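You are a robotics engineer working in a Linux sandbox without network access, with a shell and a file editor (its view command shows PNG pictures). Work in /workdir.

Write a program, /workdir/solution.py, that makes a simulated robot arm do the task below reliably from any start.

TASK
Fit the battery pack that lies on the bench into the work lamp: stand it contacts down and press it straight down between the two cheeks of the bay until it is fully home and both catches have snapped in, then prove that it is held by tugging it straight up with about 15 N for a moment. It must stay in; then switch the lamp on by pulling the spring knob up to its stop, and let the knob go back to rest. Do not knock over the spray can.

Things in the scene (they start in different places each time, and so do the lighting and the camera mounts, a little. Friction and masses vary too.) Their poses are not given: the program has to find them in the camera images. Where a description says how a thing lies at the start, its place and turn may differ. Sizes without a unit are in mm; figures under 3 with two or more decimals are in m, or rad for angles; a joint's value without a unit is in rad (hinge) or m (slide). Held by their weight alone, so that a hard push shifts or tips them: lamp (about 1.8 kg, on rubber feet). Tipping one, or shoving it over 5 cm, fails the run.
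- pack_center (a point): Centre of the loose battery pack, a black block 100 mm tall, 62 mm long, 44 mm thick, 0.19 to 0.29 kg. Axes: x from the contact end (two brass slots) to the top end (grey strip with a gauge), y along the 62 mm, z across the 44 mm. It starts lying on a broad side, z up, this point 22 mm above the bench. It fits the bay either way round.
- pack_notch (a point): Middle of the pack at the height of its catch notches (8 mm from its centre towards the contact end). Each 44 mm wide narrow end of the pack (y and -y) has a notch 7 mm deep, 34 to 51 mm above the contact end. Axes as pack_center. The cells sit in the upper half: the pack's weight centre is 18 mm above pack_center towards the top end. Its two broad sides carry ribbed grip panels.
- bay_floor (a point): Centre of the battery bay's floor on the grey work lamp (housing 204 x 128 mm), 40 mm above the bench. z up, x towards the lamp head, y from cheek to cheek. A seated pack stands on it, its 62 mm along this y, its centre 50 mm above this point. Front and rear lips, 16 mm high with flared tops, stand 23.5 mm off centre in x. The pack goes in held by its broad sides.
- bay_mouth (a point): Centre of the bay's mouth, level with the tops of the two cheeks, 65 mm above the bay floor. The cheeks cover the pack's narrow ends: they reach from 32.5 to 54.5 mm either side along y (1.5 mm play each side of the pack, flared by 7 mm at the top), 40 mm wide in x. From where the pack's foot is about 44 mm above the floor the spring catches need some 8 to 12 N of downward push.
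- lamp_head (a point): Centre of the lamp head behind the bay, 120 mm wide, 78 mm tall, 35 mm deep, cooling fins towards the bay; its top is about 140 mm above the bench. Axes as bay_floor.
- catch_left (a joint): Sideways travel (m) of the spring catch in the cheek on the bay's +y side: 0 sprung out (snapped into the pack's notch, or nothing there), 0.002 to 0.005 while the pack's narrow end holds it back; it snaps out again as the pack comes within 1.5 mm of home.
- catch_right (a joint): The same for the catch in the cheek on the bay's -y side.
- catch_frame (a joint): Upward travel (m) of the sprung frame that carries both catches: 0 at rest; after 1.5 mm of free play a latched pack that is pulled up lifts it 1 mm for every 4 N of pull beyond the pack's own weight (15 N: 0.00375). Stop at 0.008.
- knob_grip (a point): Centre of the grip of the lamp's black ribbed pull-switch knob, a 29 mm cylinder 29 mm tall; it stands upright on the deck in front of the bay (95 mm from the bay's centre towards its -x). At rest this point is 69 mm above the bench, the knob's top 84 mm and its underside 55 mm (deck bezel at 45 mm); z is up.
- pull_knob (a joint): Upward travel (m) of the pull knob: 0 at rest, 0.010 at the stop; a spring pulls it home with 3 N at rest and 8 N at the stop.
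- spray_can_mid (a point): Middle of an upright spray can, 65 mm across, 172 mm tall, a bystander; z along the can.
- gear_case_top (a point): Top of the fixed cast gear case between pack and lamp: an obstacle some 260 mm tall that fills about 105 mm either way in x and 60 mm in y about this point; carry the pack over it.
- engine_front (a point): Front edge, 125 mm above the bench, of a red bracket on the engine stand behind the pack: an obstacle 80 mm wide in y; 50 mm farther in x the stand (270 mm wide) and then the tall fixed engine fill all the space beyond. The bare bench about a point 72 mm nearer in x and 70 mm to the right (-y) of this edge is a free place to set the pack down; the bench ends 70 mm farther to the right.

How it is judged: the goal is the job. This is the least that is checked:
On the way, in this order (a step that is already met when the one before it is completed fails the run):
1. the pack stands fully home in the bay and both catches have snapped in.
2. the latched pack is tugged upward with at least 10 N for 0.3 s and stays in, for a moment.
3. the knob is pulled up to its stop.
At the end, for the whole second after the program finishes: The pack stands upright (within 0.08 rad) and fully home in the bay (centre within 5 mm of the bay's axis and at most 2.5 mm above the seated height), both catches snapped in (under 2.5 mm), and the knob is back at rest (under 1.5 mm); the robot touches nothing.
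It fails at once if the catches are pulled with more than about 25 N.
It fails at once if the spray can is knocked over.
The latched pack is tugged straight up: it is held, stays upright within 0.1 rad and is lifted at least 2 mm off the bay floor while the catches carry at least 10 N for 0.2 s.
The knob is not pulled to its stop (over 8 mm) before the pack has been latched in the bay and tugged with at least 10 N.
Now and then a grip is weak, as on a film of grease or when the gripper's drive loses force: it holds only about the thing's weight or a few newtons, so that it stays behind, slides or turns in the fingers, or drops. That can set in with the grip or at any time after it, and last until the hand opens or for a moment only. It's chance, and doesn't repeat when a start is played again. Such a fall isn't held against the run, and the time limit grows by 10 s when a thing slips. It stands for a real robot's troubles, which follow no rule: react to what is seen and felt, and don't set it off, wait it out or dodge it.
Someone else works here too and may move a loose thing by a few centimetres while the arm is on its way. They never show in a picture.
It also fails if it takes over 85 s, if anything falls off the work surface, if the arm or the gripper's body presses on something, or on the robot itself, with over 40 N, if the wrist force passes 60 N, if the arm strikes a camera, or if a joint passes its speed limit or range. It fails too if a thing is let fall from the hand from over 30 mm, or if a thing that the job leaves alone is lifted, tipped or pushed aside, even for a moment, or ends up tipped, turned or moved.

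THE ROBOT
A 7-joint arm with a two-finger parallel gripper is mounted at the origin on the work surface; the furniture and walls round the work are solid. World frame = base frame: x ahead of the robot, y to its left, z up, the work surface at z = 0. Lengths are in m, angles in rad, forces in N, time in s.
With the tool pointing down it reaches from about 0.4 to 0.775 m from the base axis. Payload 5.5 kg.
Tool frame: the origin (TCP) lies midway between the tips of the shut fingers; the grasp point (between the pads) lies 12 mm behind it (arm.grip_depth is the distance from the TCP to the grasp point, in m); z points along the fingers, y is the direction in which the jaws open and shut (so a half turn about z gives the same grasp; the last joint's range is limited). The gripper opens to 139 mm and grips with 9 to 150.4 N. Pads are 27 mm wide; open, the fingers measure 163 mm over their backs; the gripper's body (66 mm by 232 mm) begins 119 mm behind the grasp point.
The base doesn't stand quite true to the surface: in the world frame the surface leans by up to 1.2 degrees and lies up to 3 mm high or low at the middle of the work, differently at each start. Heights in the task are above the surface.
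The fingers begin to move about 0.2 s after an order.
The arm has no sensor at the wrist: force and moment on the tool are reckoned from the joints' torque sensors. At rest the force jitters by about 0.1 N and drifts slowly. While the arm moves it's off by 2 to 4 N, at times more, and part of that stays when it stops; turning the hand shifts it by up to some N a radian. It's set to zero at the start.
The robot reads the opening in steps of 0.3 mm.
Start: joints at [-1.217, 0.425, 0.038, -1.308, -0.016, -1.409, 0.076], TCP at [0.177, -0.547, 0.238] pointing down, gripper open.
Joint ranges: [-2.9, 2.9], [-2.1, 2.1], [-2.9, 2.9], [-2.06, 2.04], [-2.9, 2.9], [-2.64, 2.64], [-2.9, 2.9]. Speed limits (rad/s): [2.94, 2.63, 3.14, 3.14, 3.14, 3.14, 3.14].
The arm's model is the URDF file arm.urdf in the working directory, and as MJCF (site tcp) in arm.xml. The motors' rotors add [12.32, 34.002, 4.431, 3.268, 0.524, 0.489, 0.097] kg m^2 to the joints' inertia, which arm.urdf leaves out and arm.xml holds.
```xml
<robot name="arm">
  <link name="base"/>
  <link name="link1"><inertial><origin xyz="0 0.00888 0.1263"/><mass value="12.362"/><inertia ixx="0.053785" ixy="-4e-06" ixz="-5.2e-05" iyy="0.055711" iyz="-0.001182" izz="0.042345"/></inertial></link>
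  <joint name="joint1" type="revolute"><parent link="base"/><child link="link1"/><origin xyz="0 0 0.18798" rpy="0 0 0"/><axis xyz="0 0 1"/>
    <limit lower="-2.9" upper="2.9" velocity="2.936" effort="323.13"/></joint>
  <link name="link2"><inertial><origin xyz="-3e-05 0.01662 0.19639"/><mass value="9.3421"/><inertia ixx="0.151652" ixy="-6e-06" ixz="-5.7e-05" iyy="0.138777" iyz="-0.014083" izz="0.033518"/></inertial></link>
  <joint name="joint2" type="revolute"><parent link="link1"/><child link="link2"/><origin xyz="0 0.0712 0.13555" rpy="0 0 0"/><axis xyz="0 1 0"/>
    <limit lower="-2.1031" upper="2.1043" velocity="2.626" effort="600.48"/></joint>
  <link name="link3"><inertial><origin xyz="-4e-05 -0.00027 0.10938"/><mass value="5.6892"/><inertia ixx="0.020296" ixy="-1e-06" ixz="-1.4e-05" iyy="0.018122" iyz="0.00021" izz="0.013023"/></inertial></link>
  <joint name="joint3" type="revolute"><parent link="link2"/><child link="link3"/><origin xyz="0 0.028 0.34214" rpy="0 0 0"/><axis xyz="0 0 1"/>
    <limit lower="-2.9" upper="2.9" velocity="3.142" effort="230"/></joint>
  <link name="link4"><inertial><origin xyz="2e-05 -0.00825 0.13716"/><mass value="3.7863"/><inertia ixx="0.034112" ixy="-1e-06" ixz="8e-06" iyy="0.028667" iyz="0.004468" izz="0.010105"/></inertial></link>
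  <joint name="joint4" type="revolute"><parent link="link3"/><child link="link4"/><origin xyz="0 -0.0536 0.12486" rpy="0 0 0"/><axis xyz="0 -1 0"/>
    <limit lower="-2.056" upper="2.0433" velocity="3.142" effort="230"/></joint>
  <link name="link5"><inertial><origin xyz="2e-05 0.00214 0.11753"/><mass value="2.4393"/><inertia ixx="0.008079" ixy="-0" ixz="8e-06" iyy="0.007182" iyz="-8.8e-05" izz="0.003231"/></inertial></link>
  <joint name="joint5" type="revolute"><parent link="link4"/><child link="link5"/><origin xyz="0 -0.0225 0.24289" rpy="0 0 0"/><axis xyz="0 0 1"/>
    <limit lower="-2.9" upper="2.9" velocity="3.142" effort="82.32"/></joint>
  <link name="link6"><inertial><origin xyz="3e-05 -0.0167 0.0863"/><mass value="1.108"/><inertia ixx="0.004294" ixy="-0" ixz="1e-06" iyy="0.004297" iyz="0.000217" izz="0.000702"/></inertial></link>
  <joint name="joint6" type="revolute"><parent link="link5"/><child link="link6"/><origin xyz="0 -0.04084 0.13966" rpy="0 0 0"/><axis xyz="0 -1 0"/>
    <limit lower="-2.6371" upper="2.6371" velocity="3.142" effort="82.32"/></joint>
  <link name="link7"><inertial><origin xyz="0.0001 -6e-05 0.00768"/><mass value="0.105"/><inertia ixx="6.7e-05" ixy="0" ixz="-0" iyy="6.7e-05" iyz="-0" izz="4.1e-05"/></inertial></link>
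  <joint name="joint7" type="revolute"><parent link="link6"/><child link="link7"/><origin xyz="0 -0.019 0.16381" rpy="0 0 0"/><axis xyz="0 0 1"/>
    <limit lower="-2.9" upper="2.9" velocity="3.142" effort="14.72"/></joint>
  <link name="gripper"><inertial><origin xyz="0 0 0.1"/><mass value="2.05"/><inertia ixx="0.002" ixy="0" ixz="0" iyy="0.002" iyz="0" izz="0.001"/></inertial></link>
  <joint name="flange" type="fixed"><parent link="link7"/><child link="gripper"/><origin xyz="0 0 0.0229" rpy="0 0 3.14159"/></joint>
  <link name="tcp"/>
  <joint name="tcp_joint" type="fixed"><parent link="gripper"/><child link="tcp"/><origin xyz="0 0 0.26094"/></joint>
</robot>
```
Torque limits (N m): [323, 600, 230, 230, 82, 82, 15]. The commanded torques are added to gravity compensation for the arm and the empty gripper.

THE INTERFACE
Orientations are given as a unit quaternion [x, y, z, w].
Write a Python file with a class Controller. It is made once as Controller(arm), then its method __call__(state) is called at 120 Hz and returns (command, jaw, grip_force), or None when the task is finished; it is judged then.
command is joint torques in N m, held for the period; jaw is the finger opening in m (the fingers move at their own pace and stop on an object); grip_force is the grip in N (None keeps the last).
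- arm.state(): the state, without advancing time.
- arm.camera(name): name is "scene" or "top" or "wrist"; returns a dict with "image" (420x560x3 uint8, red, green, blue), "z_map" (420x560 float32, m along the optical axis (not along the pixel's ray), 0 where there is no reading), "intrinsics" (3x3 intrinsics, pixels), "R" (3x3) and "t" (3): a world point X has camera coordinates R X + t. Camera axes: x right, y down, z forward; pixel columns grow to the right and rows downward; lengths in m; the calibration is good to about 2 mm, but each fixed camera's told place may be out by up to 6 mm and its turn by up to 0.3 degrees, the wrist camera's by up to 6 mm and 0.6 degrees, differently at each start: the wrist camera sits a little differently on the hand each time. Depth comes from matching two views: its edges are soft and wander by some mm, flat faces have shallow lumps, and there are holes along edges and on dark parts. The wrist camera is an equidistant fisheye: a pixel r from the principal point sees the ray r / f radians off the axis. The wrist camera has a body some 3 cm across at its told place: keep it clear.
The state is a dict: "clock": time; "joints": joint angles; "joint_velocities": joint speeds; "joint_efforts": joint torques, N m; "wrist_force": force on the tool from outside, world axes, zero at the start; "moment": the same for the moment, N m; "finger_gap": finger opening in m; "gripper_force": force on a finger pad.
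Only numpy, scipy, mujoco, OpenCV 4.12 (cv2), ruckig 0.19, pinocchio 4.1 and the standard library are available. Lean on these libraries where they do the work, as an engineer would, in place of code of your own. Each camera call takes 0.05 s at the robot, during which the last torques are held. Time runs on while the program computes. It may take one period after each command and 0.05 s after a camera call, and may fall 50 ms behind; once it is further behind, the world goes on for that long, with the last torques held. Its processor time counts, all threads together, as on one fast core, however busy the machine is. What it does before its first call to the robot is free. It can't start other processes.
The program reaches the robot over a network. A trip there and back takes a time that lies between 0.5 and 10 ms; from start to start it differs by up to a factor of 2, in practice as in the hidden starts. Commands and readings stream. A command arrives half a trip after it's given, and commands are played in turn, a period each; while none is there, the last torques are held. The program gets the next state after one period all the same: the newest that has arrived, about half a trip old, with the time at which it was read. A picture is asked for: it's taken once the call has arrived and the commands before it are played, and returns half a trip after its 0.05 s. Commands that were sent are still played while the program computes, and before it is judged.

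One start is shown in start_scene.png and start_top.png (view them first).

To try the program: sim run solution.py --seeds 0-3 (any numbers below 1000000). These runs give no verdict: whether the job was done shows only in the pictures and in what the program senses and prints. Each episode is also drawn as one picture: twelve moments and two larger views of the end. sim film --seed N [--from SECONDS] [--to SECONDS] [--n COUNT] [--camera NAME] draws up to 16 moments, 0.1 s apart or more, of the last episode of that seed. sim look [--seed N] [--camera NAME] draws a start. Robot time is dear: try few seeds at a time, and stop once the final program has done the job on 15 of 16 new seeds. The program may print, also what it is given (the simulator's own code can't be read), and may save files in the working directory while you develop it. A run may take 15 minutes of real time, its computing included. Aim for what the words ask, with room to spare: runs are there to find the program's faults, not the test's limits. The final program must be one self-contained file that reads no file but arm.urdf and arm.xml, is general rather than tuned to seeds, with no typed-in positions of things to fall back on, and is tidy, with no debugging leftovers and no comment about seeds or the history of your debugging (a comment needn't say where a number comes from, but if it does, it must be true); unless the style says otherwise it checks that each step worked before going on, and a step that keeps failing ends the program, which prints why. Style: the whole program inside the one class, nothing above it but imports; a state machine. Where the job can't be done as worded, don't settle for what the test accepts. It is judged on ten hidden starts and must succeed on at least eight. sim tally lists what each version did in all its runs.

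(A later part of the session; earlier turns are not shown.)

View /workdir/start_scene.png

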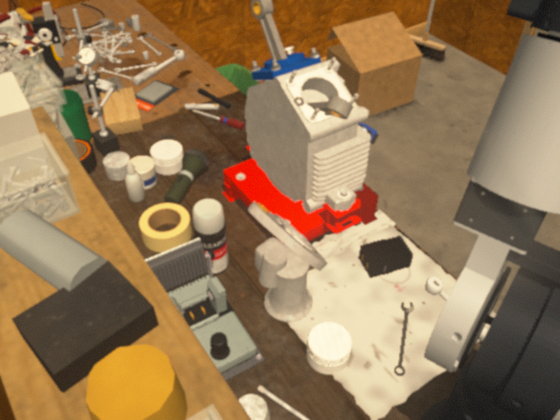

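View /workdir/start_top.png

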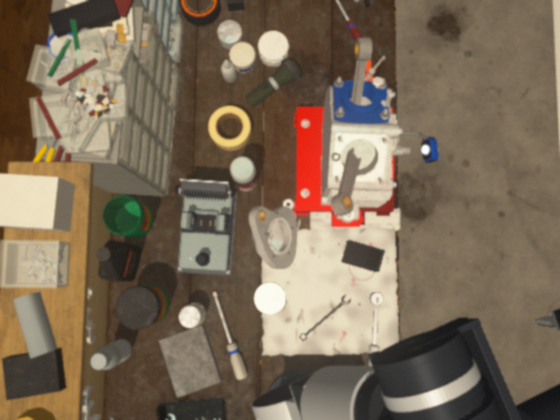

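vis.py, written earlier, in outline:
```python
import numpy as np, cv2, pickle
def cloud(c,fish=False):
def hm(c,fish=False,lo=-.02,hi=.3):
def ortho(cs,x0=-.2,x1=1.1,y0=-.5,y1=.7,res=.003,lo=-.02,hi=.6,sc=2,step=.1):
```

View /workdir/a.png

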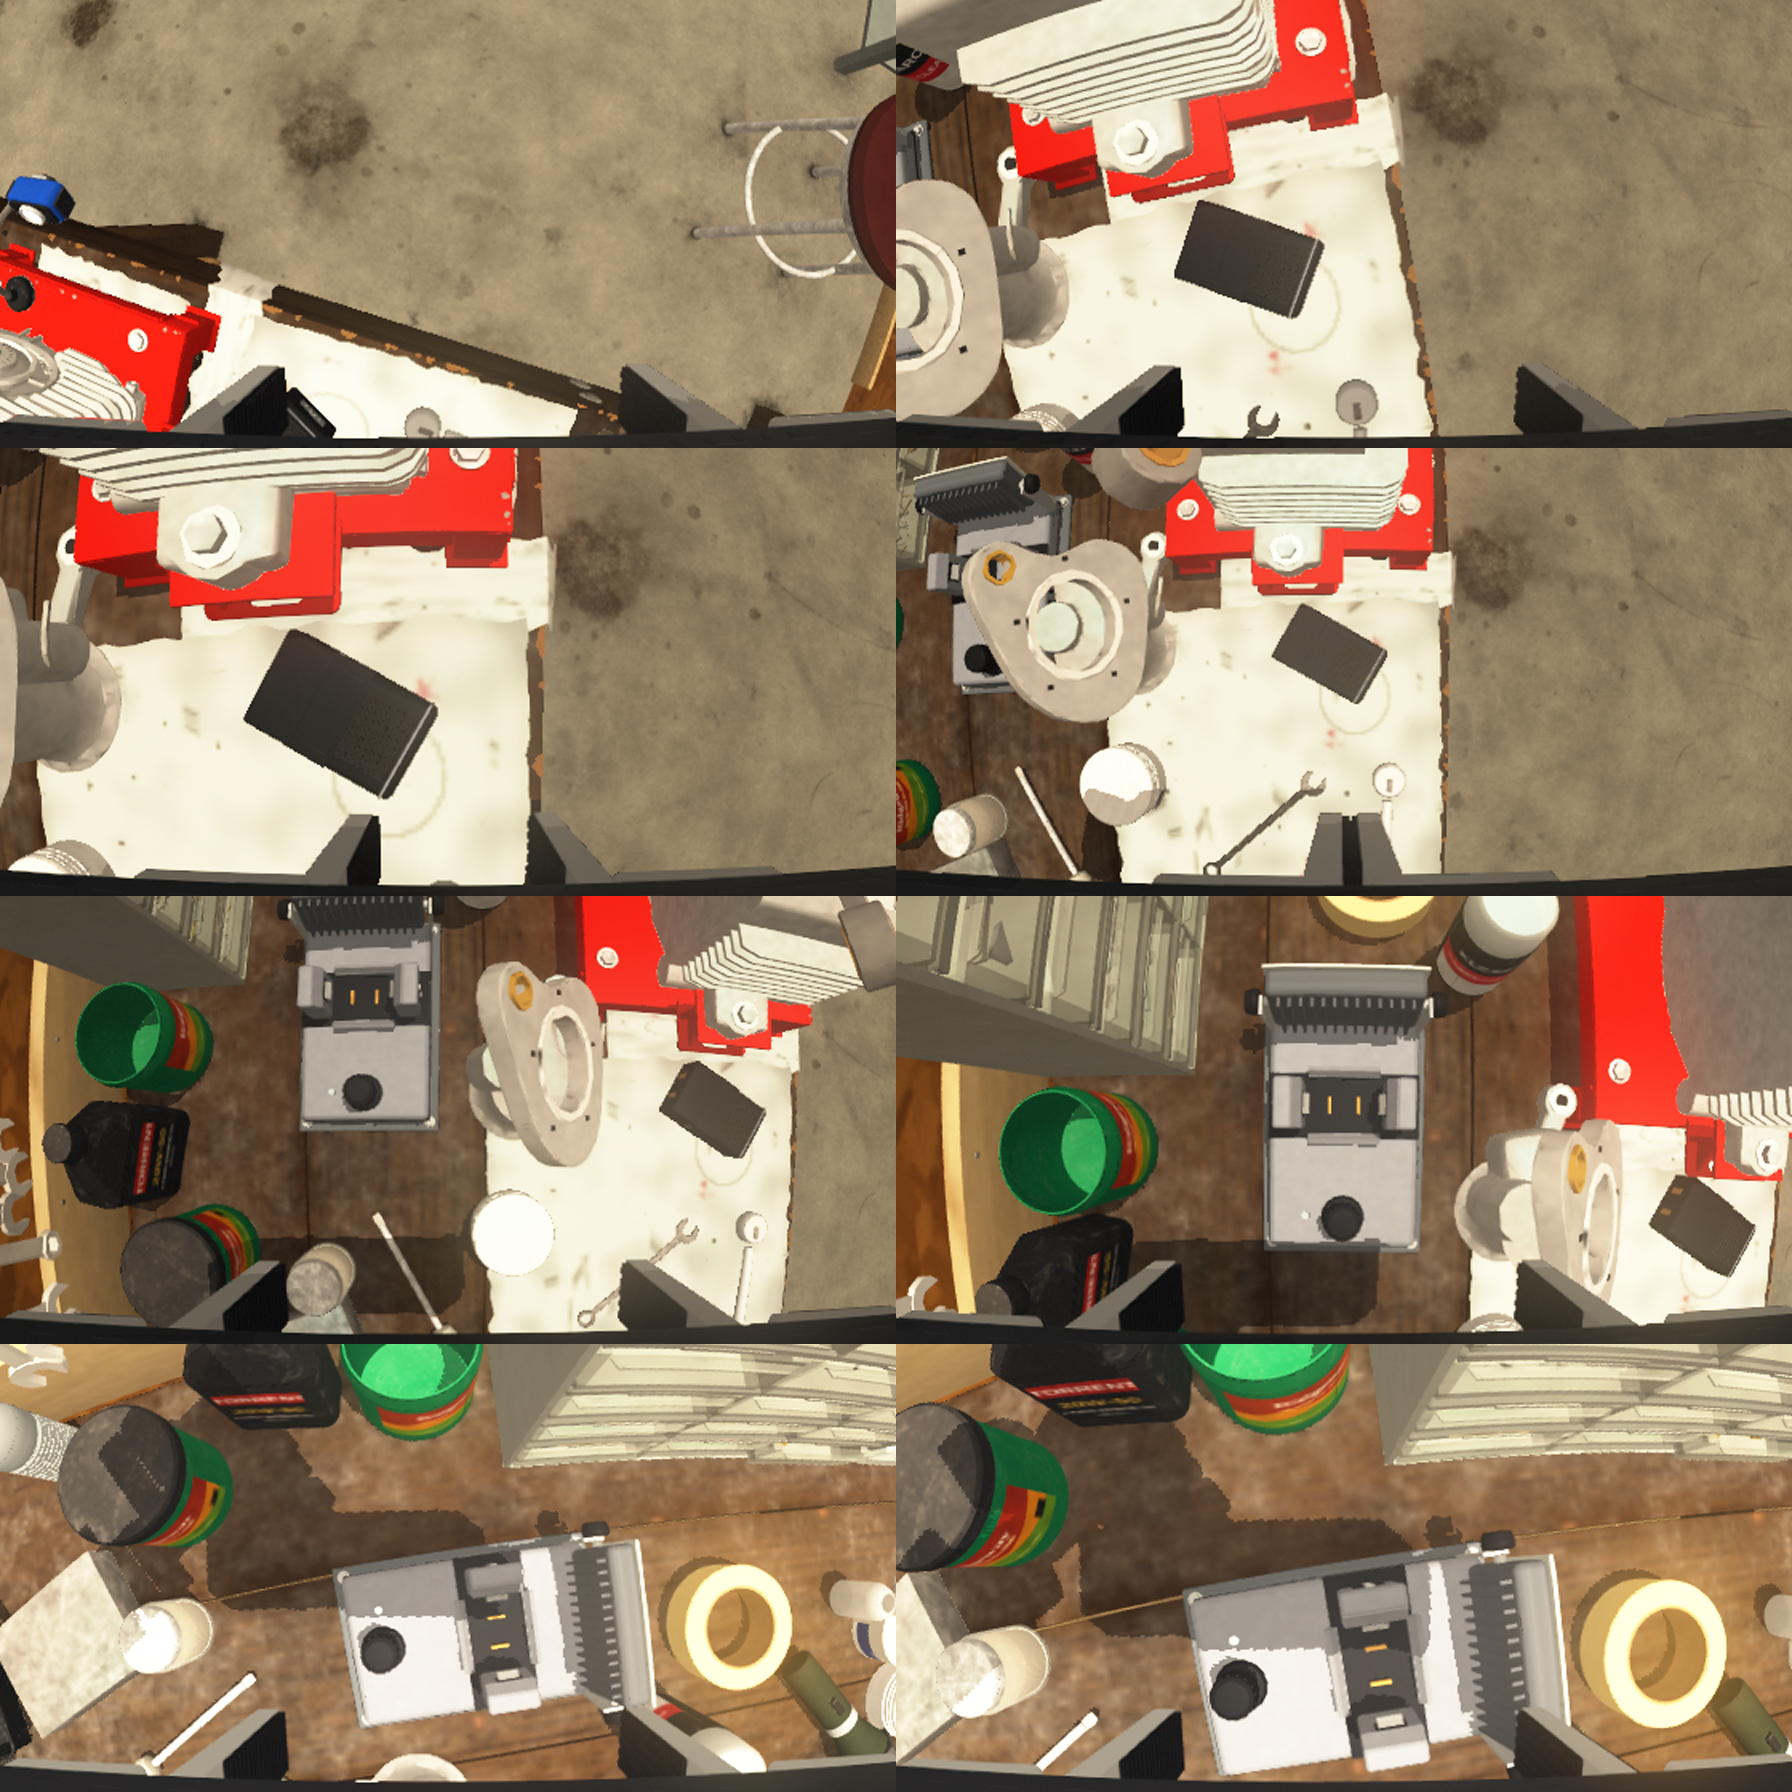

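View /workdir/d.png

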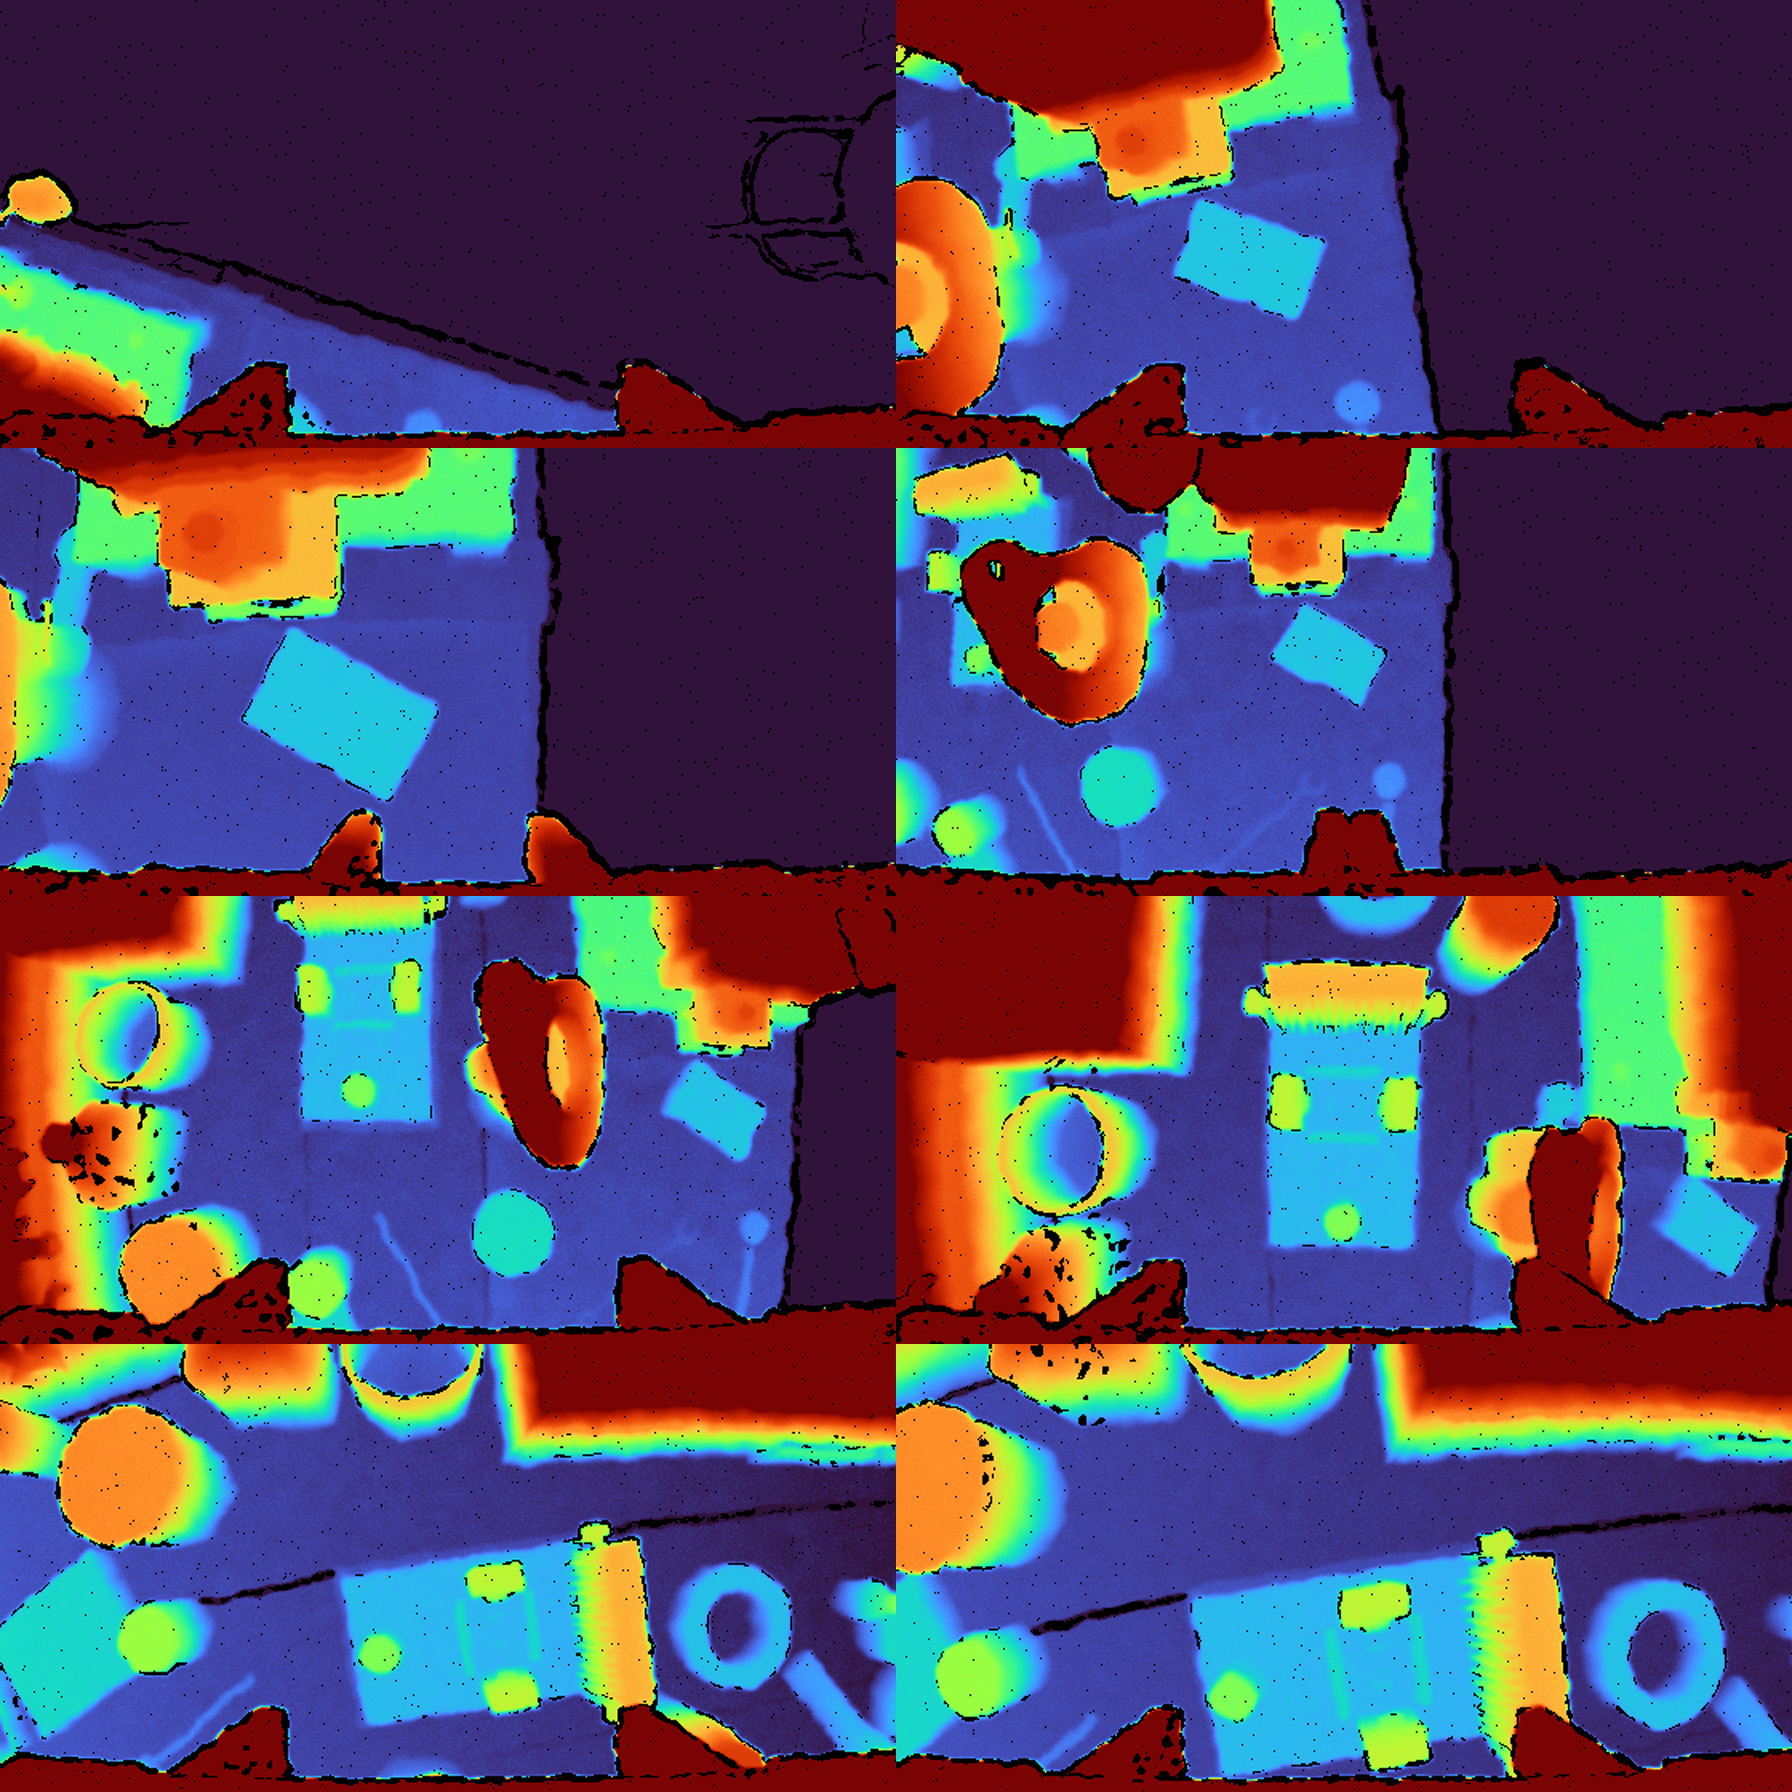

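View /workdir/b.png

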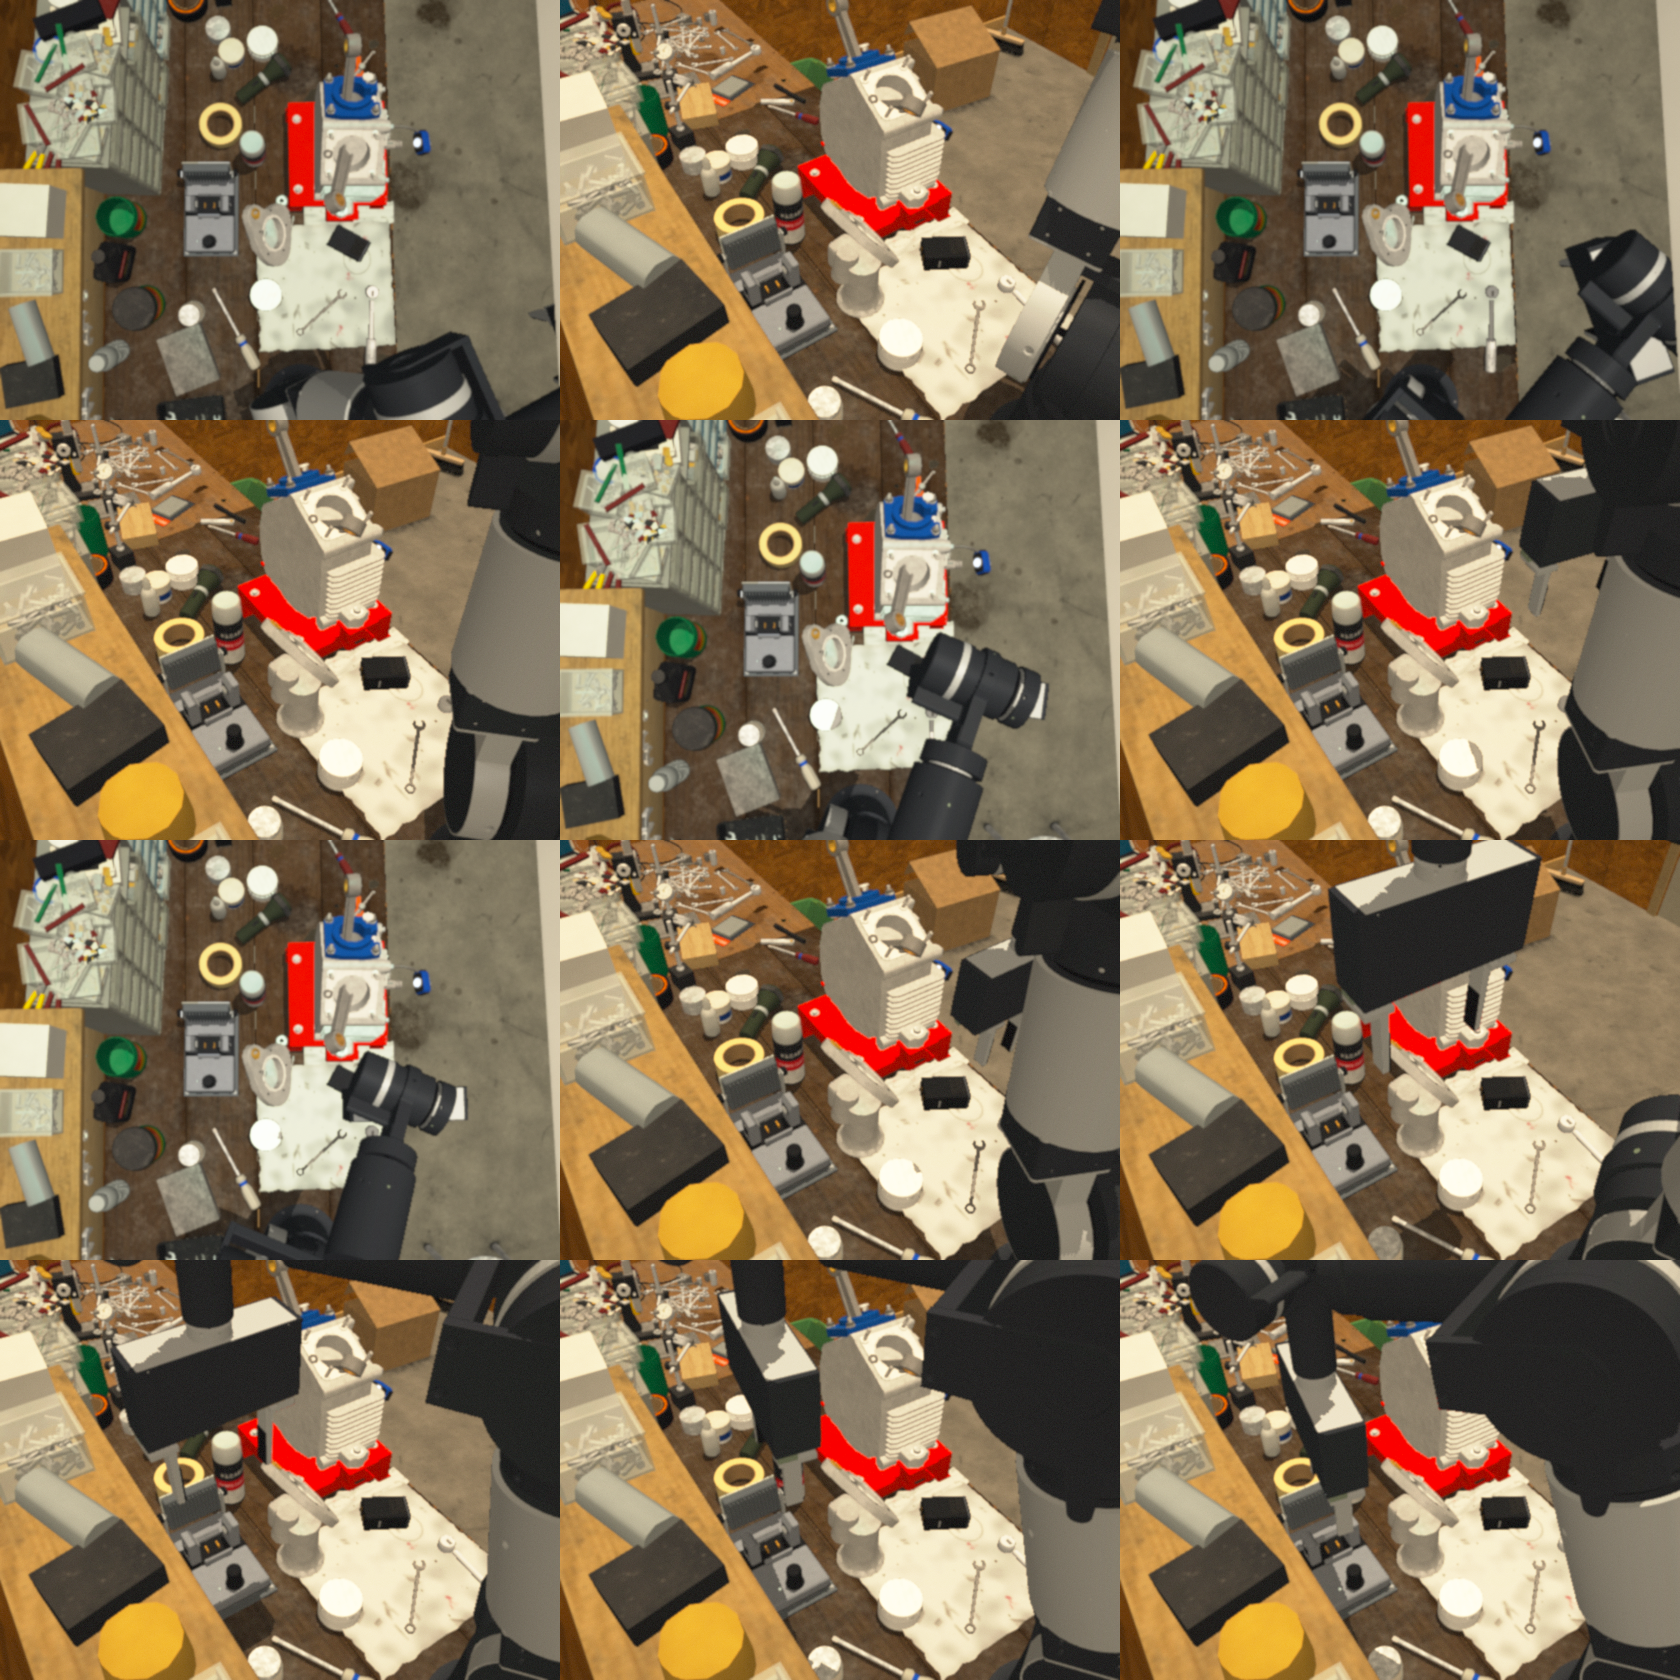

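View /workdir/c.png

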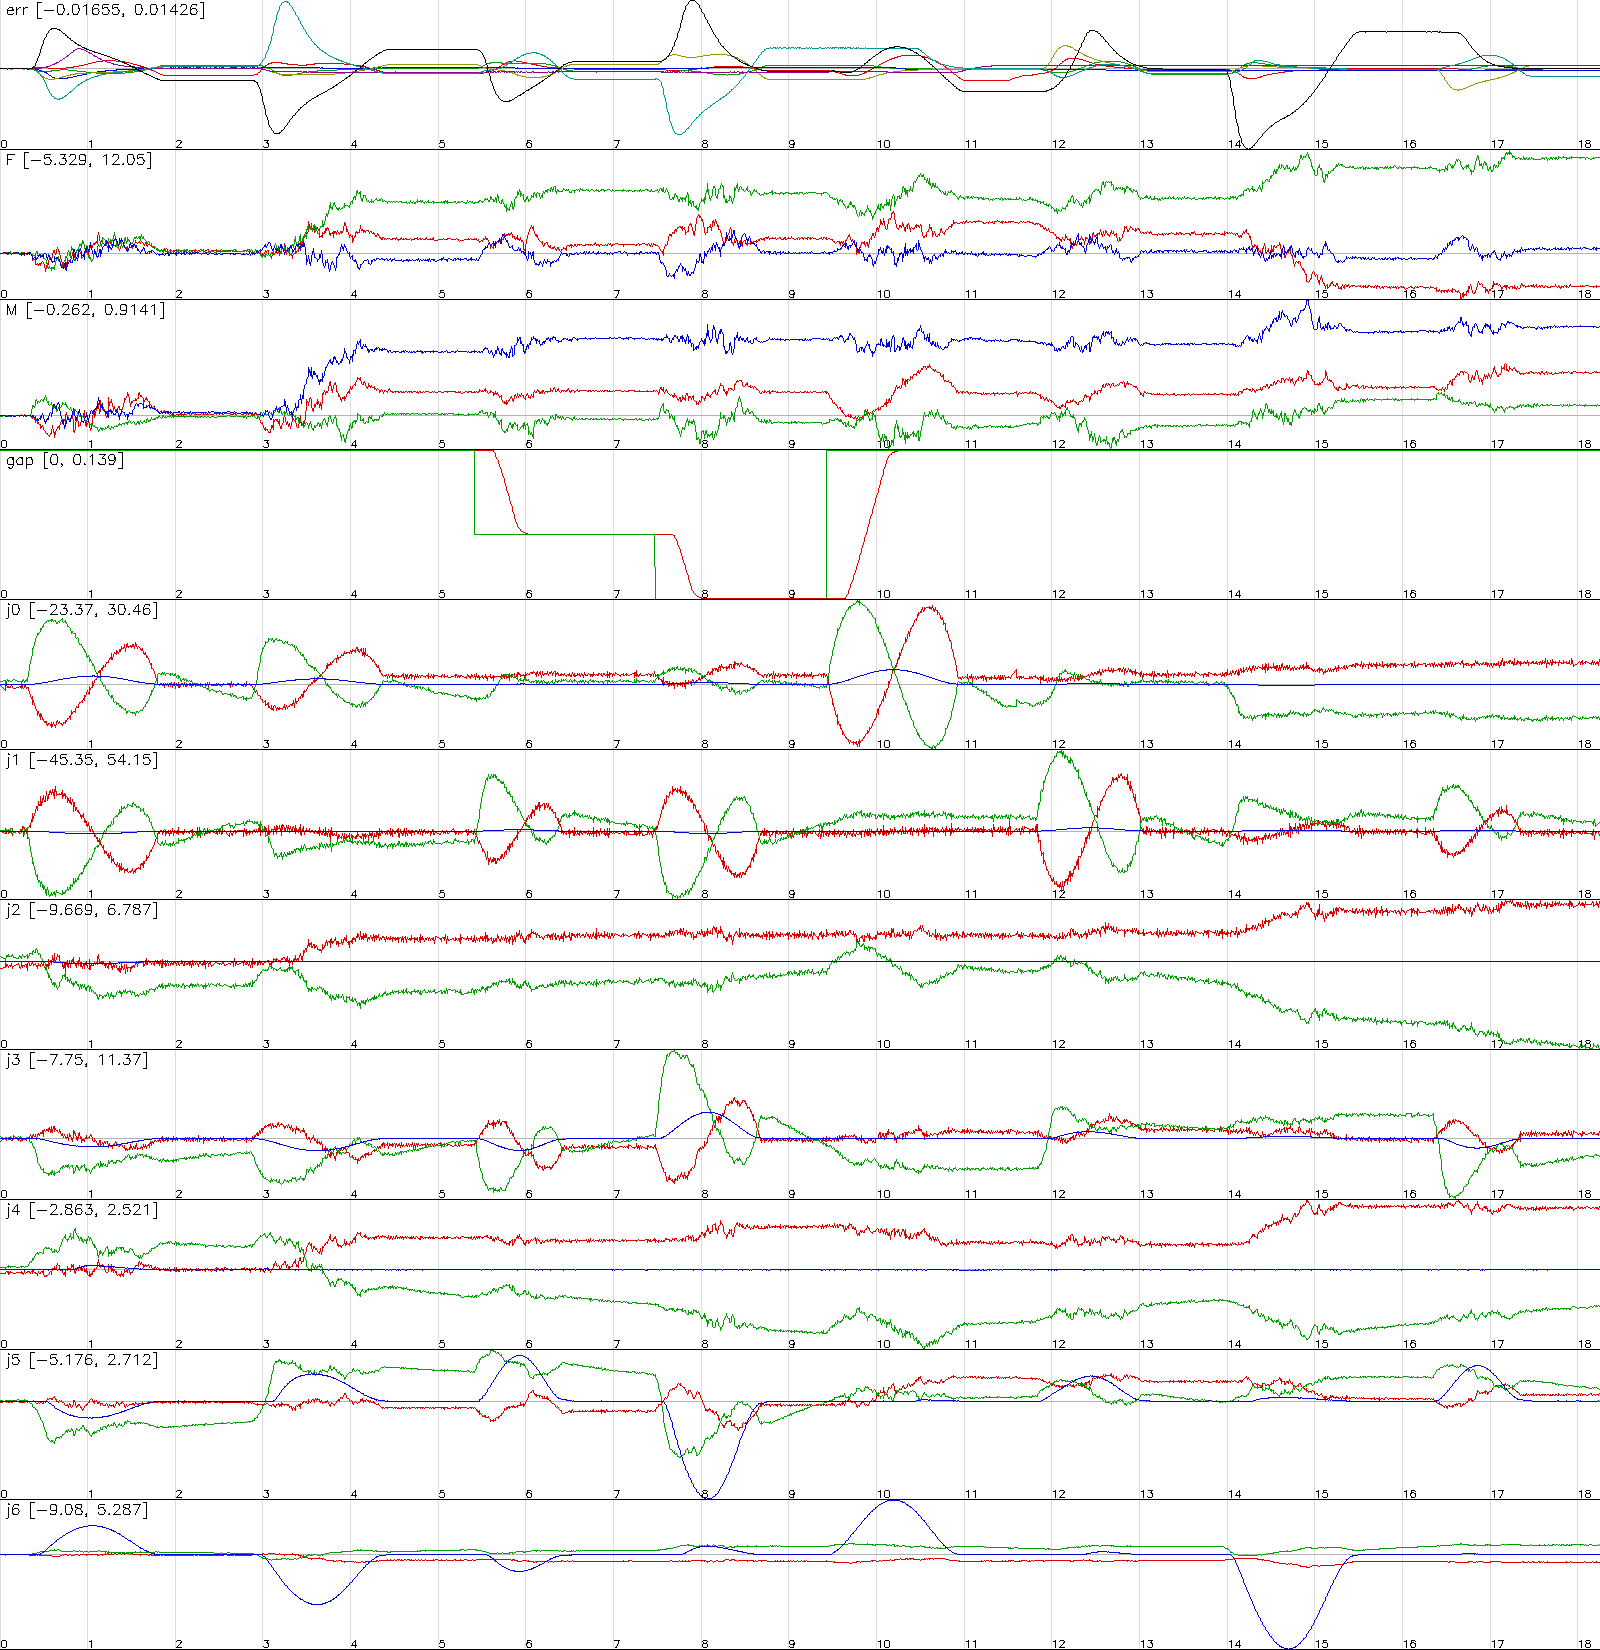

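```bash
cd /workdir; cat > fric.py <<'E'
from vis import *
import mujoco,sys
from scipy.signal import savgol_filter as sg
log=pickle.load(open(sys.argv[1],'rb'))[0]
L={k:np.array([l[k] for l in log]) for k in ['clock','joints','joint_velocities','tau','wrist_force']};t=L['clock']
m=mujoco.MjModel.from_xml_path('arm.xml');m.opt.gravity[:]=0;d=mujoco.MjData(m)
v=sg(L['joint_velocities'],9,2,axis=0);a=sg(L['joint_velocities'],9,2,deriv=1,delta=1/120,axis=0)
T=[]
for q,w,x in zip(L['joints'],v,a):
    d.qpos[:]=q;d.qvel[:]=w;d.qacc[:]=x;mujoco.mj_inverse(m,d);T.append(d.qfrc_inverse.copy())
T=np.array(T)
ims=[]
for j in range(7):
  best=[]
  for k in (0,1,2,3):
    tau=np.roll(sg(L['tau'],9,2,axis=0),k,0)
    s=abs(v[:,j])>.01
    if s.sum()<10: continue
    A=np.c_[np.sign(v[s,j]),v[s,j],T[s,j],np.ones(s.sum())];c,r=np.linalg.lstsq(A,tau[s,j],rcond=None)[:2]
    print(j,k,c.round(3),np.sqrt(r/s.sum()).round(3))
  f=np.roll(sg(L['tau'],9,2,axis=0),1,0)[:,j]-T[:,j];im=np.full((400,400,3),255,np.uint8);V=abs(v[:,j]).max();F=abs(f).max()
  for x,y in zip(v[:,j],f): cv2.circle(im,(int(200+199*np.sign(x)*(abs(x)/V)**.5),int(200-199*y/F)),1,(0,0,0))
  cv2.putText(im,'%d V%.2f F%.2f'%(j,V,F),(0,20),0,.6,(0,0,255));ims.append(im)
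cv2.imwrite('c.png',np.vstack([np.hstack(ims[:4]),np.hstack(ims[3:])]))
E
python fric.py data/e6.pkl
python -c "
from vis import *
log,pics=pickle.load(open('data/e6.pkl','rb'))
def clean(c):
    c=dict(c);z=c['z_map'].copy();k=np.ones((3,3),np.uint8);zz=np.where(z>0,z,9).astype(np.float32)
    z[(cv2.dilate(z,k)-cv2.erode(zz,k))>.03*z]=0
    if c['name']=='wrist': z[z<.26]=0
    c['z_map']=z;return c
cs=[(clean(p),p['name']=='wrist') for i,p in enumerate(pics) if p['name']=='wrist' or i in(0,)]
im,H=ortho(cs,.2,.8,-.35,.45,.002,0,.5,2,.05);cv2.imwrite('a.png',im)
import sys;np.set_printoptions(linewidth=250,threshold=sys.maxsize)
Hs=(H[:300,:400].reshape(60,5,40,10).max((1,3))*100).clip(-1).round().astype(int)
print('    ',' '.join('%3d'%(45-2*j-1) for j in range(40)))
for i in range(14,50):print('%.2f'%(.8-.01*(i+1)),' '.join('%3d'%x for x in Hs[i]))
"
```

View /workdir/c.png

View /workdir/a.png

```text
0 0 [4.741 3.675 0.996 0.058] [0.337]
0 1 [ 4.63   4.644  0.994 -0.043] [0.263]
0 2 [ 4.514  5.623  0.991 -0.148] [0.434]
0 3 [ 4.393  6.615  0.987 -0.255] [0.694]
1 0 [11.231  7.771  0.998 -0.018] [0.845]
1 1 [10.729 12.232  0.998  0.063] [0.69]
1 2 [10.222 16.711  0.995  0.144] [0.935]
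1 3 [ 9.701 21.233  0.991  0.224] [1.371]
2 0 [ 1.458  2.236  0.958 -1.458] []
2 1 [ 1.472  0.981  0.989 -1.472] []
2 2 [ 1.489 -0.338  1.01  -1.489] []
2 3 [ 1.504 -1.525  1.026 -1.504] []
3 0 [3.075e+00 2.100e+00 9.980e-01 3.000e-03] [0.106]
3 1 [ 2.999  2.645  0.996 -0.004] [0.079]
3 2 [ 2.918  3.203  0.991 -0.012] [0.136]
3 3 [ 2.832  3.777  0.984 -0.021] [0.225]
4 0 [0.477 0.446 0.936 0.477] []
4 1 [0.482 0.745 0.971 0.482] []
4 2 [0.488 0.918 1.009 0.488] []
4 3 [0.495 1.096 1.045 0.495] []
5 0 [ 1.466  0.609  1.    -0.006] [0.022]
5 1 [1.452 0.683 0.992 0.   ] [0.014]
5 2 [1.436 0.761 0.981 0.007] [0.03]
5 3 [1.418 0.841 0.966 0.014] [0.054]
6 0 [ 2.460e-01  1.430e-01  1.047e+00 -1.000e-03] [0.005]
6 1 [0.242 0.152 1.036 0.   ] [0.004]
6 2 [0.238 0.162 1.022 0.002] [0.008]
6 3 [0.234 0.171 1.006 0.004] [0.013]
      44  42  40  38  36  34  32  30  28  26  24  22  20  18  16  14  12  10   8   6   4   2   0  -2  -4  -6  -8 -10 -12 -14 -16 -18 -20 -22 -24 -26 -28 -30 -32 -34
0.65  56  57  58  57  56   0   0   1   2   1   1   2   1   2  16  18  17  17   1   0   1   8   8   8  37  37  36  36  37  37  37  35   8   8  15   0  -1  15  14  -1
0.64  56  56  57  57  56   2   2   3   4   3   2   2   2   0  11  17  17  17   1   0   1   8   8   8  36  37  36  36  37  37  37  31   8  20  18   0  -1  14  14  -1
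0.63  56  56  56  57  56   2   3   4   4  -1   4   4   4   2   1  17  17  17   0   0   0   8   8   8  37  37  36  36  36  37  37  33  24   8   1   0  -1  14  14  -1
0.62  55  55  56  57  56   0   4  12  12  12  12  12  12  12   3  13  16  13   0   0   6   8   8   8  37  38  36  31  35  38  37  33   8   8   4   0  -1  -1  -1  -1
0.61  55  55  55  55  45   1   0  11  13  13  13  13  13  13  12   0   0   1   0   0   7   8   8   8  35  37  34  30  31  35  35  32   8   8   2   0  -1  -1  -1  -1
0.60  56  55  55  54  44   1  10  13  14  14  14  14  14  14  11   2   1   1   0   0   7   8   8   8  35  34  32  30  30  35  34  28  21   8   2   0  -1  -1  -1  -1
0.59  56  55  55  53  26   0   2  13  14  14  14  14  14  14  11   1   0   0   1   0   0   8   8   8  34  34  33  31  30  34  34  29   8  12   2   0  -1  -1  -1  -1
0.58  55  55  55  53  26   0   1  12  13  13  13  13  14  13  12   1   1   2   1   0   1   8   8   8  34  34  34  31  31  34  33  25   8   8   1   0  -1  -1  -1  -1
0.57  55  55  55  52  26   0   1   4   6   9  10  10  10  10   4   0   0   1   1   1   2   8   8   8  33  34  34  32  32  33  33  26   8   8   2   0  -1  -1  -1  -1
0.56  53  55  47  47  26   1   1   4   4   5   4   4   4   4   4   1   0   1   1   1   7   8   9   9  33  35  35  33  32  33  32  29   9   8   2   0  -1  -1  -1  -1
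0.55  52  51  43  45  26   1   1   5   5   5   5   6   6   5   4   1   1   0   1   1   2   8   9   9  33  36  35  33  33  34  32  30   9  11   2   0  -1  -1  -1  -1
0.54  53  53  53  24   4   1   2   6   9   6   6   6  10  10   4   1   0   1   1   5   6   8   9   9  32  36  35  32  33  34  32  30   9   9   1   0  -1  -1  -1  -1
0.53  53  53  53   0   1   0   2  10  11  10   5   6  11  11   4   2   1   1   2   5   8   8   8  10  31  37  36  31  30  29  27  27  12   9   1   0  -1  -1  -1  -1
0.52  53  53  53   0   2   0   2   9  11  11   5   6  11  11   1   1   4   4   4   5   7   9   8   9  29  37  36  27  26  27  26  26  11   9   3   0  -1  -1  -1  -1
0.51  60  54  53   1   2   0   2  10  11  10   5   6  11  11   2   4   1   5   1  17  15   9   8   8  35 124  36  27  26  26  26  26   8   8   2   0  -1  -1  -1  -1
0.50  60  60  53   0   0   2   2  10  11  11   4   6  11  11   2   1  25  23  19  19  16   8   8   8  40 124  37  20  16  13   8   7   7   8   1   1  -1  -1  -1  -1
0.49  61  60  53   0   0   1   1   5  10  10   6   6  10  10   5  25  26  25  21  19  16  13   1   2  41 124  38  19  16  13   2   1   1   1   1   0  -1  -1  -1  -1
0.48  61  60  53   0   0   0   1   4   5   6   6   6   6   4   4  26  26  24  22  19  17  14   2   1  41 124 120  20  16  13   2   2   1   1   1   0  -1  -1  -1  -1
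0.47  61  60  53   0   0   0   1   4   4   4   4   4   5   4   4  26  26  25  22  19  17  14   2   1  40 124  16  16  14  13   2   2   1   1   1   0  -1  -1  -1  -1
0.46  61  60  53   0   0   0   1   4   4   5   4   4   5   4   4  25  26  24  22  17  17  14   1   1   2 124   9   9   9   9   1   1   2   1   1   0  -1  -1  -1  -1
0.45  61  60  53   0   0   1   1   4   5   5   4   4   5   4   4  25  26  24  22  17  16  14   1   1   2 124   1   5   5   1   2   2   2   2   1   0  -1  -1  -1  -1
0.44  61  60  53   0   1   0   1   4   5   5   7   4   4   4   4  24  25  24  18  16  16  14   1   1   2 124   4   5   5   5   1   1   2   1   1   0  -1  -1  -1  -1
0.43  61  55  53   0   1   1   1   4   5   8   9   9   4   4   4  14  25  24  21  16  16  14   2   1   2 124   5   5   5   5   5   1   2   1   1   0  -1  -1  -1  -1
0.42  58  54  53   1   0   1   2   4   6   9   9   9   5   5   4  12  24  24  22  17  16  14   1   1   2 124   5   5   5   5   5   5   2   1   1   0  -1  -1  -1  -1
0.41  56  53  53   1   1   1   1   5   5   8   9   9   6   6   4   4  24  24  22  17  17  14   1   1   1 124   5   5   5   5   5   6   1   1   1   0  -1  -1  -1  -1
0.40  59  58  53   1   1   1   1   4   5   6   8   8   5   5   4   1  24  24  22  20  17  14   1   1   1 124   5   5   5   5   5   5   1   1   1   0  -1  -1  -1  -1
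0.39  59  58  53   1   1   1   1   4   4   4   4   4   6   4   4   1  22  23  22  20  17   2   2   1   2 124 120   5   5   5   6   5   1   1   1   0  -1  -1  -1  -1
0.38  59  57  53   1   1   1   1   1   1   2   2   2   2   1   2   1   3  23  22  20  17   2   2   1   1 124   1   5   5   5   5   5   1   1   1   1  -1  -1  -1  -1
0.37  59  58  53   1   1   1   1   1   1   1   1   1   1   1   1   1   4  22  22  21  17   2   1   1   1 124   1   1   3   5   5   1   1   1   1   0  -1  -1  -1  -1
0.36  59  58  53   1   1   1   1   1   1   1   1   1   2   1   1   1   2  15  21  19  17   1   2   1   1 124   1   1   1   5   5   2   1   1   1   1  -1  -1  -1  -1
0.35  59  58  53   1   1   1   1   1   1   1   1   1   1   1   2   1   1   3   3   2   2   1   1   1   1   1   1   1   1   1   2   1   1   1   1   1  -1  -1  -1  -1
0.34  59  58  53   1   1   1   1   1   1   1   1   1   1   1   1   1   2   1   2   2   2   1   1   2   2   1   1   1   1   2   2   1   1   1   2   1  -1  -1  -1  -1
0.33  58  53  53   1   1   1   1   1   1   1   1   1   1   1   1   1   1   1   1   1   1   1   2   1   2   2   1   1   1   1   1   1   1   1   1   1  -1  -1  -1  -1
0.32  54  53  53   1   1   1   1   1   1   1   1   1   1   2   2   1   5   6   6   1   1   1   1   1   2   1   1   1   2   1   1   2   1   1   1   1  -1  -1  -1  -1
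0.31  53  53  53  14   1   2   1   1   2   2   1   2   2   1   2   2   6   6   6   6   2   1   2   2   1   2   1   2   1   1   1   2   1   1   1   1  -1  -1  -1  -1
0.30  53  54  53  15  14   1   1   1   1   1   1   1   2   1   2   2   6   6   6   6   1   1   1   1   1   2   2   1   1   1   2   3   3   2   1   1  -1  -1  -1  -1
```

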